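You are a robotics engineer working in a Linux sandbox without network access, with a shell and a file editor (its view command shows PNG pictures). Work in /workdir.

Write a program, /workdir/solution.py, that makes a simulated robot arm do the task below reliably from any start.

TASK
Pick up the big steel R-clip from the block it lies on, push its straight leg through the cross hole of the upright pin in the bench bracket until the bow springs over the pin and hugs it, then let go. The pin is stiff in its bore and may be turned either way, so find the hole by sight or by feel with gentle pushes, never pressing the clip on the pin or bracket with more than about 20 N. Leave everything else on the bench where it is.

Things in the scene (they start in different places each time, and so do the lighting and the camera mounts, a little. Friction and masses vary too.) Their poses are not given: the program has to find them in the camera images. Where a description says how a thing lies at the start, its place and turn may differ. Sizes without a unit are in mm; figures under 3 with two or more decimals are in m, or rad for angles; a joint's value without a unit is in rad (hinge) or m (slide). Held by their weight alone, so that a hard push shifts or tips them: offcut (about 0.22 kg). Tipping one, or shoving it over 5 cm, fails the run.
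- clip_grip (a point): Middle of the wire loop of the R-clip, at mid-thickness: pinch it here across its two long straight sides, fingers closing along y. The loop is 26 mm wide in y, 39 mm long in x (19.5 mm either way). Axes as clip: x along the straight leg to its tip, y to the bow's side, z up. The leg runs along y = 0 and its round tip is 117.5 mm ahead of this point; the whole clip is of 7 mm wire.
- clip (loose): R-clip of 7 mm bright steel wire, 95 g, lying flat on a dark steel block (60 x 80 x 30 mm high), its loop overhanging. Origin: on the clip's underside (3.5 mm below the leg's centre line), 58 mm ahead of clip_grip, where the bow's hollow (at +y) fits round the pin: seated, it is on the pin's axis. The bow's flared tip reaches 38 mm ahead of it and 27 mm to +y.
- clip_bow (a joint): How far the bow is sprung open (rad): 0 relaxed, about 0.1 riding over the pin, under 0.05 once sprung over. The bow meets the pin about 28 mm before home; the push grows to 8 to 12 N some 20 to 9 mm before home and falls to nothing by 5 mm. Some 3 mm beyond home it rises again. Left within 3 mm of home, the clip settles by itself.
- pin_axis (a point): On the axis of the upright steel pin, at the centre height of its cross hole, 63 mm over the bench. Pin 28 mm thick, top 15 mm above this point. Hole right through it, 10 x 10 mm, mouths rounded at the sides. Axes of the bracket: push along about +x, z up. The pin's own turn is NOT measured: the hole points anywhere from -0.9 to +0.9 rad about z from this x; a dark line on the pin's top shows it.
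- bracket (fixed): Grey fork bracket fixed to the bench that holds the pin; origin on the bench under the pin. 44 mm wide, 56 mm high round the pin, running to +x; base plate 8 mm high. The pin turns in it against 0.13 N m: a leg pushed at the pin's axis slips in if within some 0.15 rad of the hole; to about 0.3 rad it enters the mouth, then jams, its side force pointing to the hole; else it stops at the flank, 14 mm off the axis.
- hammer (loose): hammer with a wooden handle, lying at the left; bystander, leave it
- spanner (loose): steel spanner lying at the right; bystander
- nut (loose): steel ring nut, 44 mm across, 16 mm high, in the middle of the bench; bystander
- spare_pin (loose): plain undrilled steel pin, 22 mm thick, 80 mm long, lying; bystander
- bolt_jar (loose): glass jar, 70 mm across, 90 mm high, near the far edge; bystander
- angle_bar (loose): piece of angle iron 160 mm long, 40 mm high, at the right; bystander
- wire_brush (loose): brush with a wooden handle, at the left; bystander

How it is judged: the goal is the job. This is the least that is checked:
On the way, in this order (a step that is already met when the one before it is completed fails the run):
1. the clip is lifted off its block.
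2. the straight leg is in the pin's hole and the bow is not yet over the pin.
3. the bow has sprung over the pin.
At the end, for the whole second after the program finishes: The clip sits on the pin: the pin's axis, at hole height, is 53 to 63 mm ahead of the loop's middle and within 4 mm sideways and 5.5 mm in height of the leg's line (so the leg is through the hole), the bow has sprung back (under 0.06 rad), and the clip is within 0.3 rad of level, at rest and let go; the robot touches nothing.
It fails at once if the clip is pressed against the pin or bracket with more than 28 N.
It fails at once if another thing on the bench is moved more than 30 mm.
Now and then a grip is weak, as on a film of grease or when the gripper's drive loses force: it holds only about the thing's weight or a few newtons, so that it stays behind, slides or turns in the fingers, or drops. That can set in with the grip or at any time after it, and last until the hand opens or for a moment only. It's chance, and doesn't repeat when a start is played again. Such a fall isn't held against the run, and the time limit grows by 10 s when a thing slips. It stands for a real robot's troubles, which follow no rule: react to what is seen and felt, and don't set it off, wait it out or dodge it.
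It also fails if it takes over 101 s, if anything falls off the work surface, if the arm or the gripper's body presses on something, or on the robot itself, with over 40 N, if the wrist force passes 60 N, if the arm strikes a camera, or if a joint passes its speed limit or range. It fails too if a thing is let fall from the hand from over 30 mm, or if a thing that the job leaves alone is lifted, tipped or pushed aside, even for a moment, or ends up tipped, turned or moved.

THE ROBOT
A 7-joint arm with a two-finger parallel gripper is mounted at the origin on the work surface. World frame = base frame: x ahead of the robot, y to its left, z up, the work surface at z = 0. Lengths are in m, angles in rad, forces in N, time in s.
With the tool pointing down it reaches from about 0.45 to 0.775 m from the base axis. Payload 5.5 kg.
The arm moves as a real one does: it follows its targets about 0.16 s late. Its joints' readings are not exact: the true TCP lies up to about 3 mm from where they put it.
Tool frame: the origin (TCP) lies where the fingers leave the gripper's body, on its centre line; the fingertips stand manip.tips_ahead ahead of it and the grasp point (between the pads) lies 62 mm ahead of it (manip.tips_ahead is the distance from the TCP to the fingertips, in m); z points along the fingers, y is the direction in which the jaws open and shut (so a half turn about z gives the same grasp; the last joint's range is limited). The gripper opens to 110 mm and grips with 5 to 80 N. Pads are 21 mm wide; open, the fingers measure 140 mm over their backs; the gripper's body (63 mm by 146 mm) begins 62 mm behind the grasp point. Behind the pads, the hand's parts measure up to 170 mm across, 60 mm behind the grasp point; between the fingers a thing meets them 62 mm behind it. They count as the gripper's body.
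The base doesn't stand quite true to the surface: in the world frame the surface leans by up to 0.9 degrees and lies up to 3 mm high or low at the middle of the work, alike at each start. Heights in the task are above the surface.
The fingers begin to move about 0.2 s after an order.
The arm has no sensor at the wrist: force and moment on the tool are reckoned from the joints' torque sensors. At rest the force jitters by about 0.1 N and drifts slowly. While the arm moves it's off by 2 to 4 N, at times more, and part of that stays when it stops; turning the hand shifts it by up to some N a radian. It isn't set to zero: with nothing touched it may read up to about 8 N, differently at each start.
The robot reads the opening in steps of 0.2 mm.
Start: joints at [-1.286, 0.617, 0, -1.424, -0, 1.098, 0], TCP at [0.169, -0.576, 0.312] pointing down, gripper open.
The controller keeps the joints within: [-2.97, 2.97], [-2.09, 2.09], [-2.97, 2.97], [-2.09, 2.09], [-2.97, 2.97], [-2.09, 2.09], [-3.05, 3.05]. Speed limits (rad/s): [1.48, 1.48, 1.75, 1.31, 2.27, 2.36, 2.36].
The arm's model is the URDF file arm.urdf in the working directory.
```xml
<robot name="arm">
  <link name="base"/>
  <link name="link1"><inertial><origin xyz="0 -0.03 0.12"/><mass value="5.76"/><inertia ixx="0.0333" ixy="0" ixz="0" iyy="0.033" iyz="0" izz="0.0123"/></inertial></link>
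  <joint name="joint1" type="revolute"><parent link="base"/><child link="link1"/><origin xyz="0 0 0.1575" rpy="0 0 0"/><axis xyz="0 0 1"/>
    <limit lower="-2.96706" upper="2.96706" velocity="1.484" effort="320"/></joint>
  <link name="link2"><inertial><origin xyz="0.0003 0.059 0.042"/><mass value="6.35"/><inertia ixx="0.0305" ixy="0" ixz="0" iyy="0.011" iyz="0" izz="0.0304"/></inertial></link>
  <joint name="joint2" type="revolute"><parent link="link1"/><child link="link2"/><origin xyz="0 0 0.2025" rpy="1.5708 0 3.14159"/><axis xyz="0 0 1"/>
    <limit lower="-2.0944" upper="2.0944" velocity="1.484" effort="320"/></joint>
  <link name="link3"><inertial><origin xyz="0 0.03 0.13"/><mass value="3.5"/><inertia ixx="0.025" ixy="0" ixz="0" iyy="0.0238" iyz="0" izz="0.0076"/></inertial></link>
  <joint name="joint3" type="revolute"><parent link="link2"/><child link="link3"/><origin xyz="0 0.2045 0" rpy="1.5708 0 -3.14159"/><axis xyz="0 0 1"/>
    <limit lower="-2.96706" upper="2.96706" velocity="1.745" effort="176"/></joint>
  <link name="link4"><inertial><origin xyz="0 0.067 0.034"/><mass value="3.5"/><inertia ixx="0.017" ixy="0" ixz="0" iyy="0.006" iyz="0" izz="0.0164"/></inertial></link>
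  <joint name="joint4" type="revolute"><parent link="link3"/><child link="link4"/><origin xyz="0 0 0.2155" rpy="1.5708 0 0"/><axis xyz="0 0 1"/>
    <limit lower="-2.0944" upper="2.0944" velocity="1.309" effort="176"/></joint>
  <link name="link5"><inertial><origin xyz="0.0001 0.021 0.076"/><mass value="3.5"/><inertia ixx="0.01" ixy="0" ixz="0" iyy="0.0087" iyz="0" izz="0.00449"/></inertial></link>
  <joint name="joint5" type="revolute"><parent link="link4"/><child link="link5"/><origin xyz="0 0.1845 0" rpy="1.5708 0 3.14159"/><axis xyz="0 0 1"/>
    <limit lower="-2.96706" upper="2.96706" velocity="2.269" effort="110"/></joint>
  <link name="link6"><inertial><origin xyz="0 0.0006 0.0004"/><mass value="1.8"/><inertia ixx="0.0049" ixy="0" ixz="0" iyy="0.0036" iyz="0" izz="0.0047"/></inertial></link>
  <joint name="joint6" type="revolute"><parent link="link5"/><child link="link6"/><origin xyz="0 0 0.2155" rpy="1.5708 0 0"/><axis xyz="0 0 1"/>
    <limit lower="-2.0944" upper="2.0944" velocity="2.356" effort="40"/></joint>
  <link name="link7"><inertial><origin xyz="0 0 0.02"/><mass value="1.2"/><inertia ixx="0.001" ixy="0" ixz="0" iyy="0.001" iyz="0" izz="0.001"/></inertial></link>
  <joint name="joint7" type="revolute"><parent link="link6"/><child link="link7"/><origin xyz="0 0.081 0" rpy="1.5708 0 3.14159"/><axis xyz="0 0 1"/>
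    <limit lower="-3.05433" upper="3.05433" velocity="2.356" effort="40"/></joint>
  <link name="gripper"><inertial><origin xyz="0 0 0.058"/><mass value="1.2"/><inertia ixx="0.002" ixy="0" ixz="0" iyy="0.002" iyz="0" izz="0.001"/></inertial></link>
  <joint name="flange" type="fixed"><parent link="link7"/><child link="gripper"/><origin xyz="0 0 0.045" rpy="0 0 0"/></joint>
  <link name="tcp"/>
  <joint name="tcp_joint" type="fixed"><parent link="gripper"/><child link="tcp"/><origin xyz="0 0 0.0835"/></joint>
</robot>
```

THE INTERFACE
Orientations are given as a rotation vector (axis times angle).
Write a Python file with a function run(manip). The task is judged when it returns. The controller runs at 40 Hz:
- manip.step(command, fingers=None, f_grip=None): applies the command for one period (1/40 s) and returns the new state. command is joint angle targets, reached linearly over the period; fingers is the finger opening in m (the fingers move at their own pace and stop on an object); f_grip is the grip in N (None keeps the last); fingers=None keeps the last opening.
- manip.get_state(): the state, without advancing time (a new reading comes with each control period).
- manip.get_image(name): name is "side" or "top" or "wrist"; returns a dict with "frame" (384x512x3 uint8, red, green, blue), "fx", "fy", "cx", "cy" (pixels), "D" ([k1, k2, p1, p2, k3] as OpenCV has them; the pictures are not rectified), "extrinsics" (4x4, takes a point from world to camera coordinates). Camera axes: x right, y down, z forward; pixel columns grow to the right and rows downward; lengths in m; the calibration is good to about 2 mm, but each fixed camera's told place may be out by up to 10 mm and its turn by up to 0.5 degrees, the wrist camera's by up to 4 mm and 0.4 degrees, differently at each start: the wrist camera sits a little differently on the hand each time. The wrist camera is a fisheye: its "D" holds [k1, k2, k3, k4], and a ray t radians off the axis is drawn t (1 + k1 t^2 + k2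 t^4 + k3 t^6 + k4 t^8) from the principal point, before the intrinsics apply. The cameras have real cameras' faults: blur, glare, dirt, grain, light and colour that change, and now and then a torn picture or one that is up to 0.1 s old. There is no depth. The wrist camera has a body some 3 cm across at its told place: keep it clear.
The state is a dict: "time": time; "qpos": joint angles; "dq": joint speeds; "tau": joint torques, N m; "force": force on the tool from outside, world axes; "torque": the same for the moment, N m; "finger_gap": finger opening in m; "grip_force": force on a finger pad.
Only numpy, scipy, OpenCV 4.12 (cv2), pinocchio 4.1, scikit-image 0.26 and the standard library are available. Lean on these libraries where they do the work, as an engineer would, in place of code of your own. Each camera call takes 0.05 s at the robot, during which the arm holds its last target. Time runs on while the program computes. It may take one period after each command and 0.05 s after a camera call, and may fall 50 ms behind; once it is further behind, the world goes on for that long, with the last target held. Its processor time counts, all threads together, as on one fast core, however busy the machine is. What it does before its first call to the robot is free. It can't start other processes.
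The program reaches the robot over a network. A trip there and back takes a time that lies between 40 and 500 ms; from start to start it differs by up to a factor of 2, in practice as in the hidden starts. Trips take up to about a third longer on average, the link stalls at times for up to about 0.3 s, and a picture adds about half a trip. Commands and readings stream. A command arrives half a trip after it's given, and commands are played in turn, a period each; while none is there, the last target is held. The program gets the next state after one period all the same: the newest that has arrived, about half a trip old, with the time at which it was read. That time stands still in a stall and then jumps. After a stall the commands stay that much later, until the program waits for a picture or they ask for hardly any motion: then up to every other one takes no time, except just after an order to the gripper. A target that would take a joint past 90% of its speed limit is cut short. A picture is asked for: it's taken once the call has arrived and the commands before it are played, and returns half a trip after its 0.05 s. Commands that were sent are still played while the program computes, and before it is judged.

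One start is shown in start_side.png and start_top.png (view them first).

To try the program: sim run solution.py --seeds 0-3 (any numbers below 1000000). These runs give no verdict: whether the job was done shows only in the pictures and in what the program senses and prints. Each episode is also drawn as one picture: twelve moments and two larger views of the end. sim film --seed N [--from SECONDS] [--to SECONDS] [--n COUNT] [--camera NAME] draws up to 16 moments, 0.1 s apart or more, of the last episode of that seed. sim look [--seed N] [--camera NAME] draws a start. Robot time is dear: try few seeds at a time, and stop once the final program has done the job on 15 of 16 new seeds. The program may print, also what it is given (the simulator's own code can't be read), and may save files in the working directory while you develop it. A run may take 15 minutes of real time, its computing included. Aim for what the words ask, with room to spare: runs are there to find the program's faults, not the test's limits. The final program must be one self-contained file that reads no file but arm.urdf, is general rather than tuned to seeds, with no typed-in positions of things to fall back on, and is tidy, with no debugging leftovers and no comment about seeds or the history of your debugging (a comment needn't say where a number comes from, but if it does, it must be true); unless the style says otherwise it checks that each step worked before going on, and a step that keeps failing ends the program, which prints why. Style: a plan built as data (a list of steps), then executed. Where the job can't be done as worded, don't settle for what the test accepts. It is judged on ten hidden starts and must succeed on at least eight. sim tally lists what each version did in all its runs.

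View /workdir/start_side.png

View /workdir/start_top.png

```bash
cd /workdir; ls -la; sim --help; sim run --help; sim look --help; sim film --help; nproc; python -V
```

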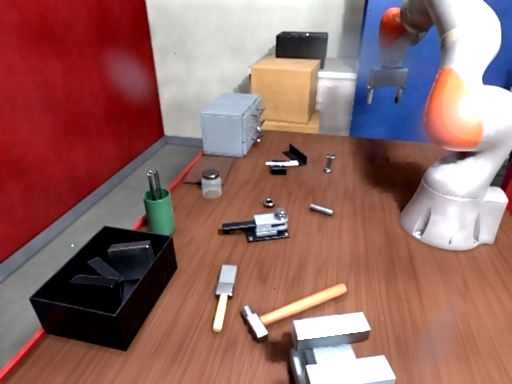

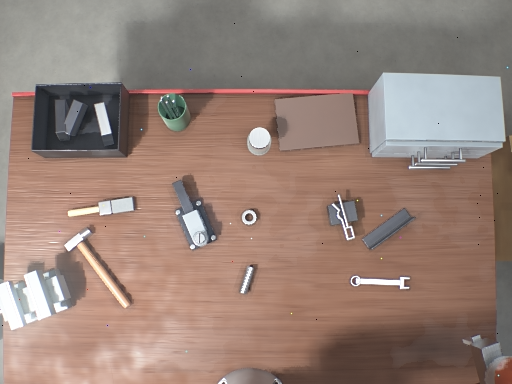

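```text
total 452
drwxr-xr-x  3 agent agent   4096 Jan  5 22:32 .
drwxr-xr-x 23 root  root    4096 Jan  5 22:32 ..
-rw-r--r--  1 agent agent   3287 Jan  1  1970 arm.urdf
drwxr-xr-x  2 agent agent   4096 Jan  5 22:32 pics
-rw-r--r--  1 agent agent 240055 Jan  1  1970 start_side.png
-rw-r--r--  1 agent agent 204707 Jan  1  1970 start_top.png
usage: sim [-h] {run,look,film,tally} ...

positional arguments:
  {run,look,film,tally}

options:
  -h, --help            show this help message and exit
usage: sim run [-h] [--seeds SEEDS] [--film] program

positional arguments:
  program

options:
  -h, --help     show this help message and exit
  --seeds SEEDS
  --film
usage: sim look [-h] [--seed SEED] [--camera CAMERA]

options:
  -h, --help       show this help message and exit
  --seed SEED
  --camera CAMERA
usage: sim film [-h] [--seed SEED] [--from START] [--to STOP] [--n N]
                [--camera CAMERA]

options:
  -h, --help       show this help message and exit
  --seed SEED
  --from START
  --to STOP
  --n N
  --camera CAMERA
4
Python 3.13.15
```

```bash
cd /workdir; for s in 1 2 3 4 5 6; do sim look --seed $s --camera top; done; sim look --seed 1 --camera wrist; sim look --seed 1; ls pics; sim tally
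```

```text
picture: /workdir/pics/look_1.png
picture: /workdir/pics/look_2.png
picture: /workdir/pics/look_3.png
picture: /workdir/pics/look_4.png
picture: /workdir/pics/look_5.png
picture: /workdir/pics/look_6.png
picture: /workdir/pics/look_7.png
picture: /workdir/pics/look_8.png
look_1.png
look_2.png
look_3.png
look_4.png
look_5.png
look_6.png
look_7.png
look_8.png
no runs yet
```

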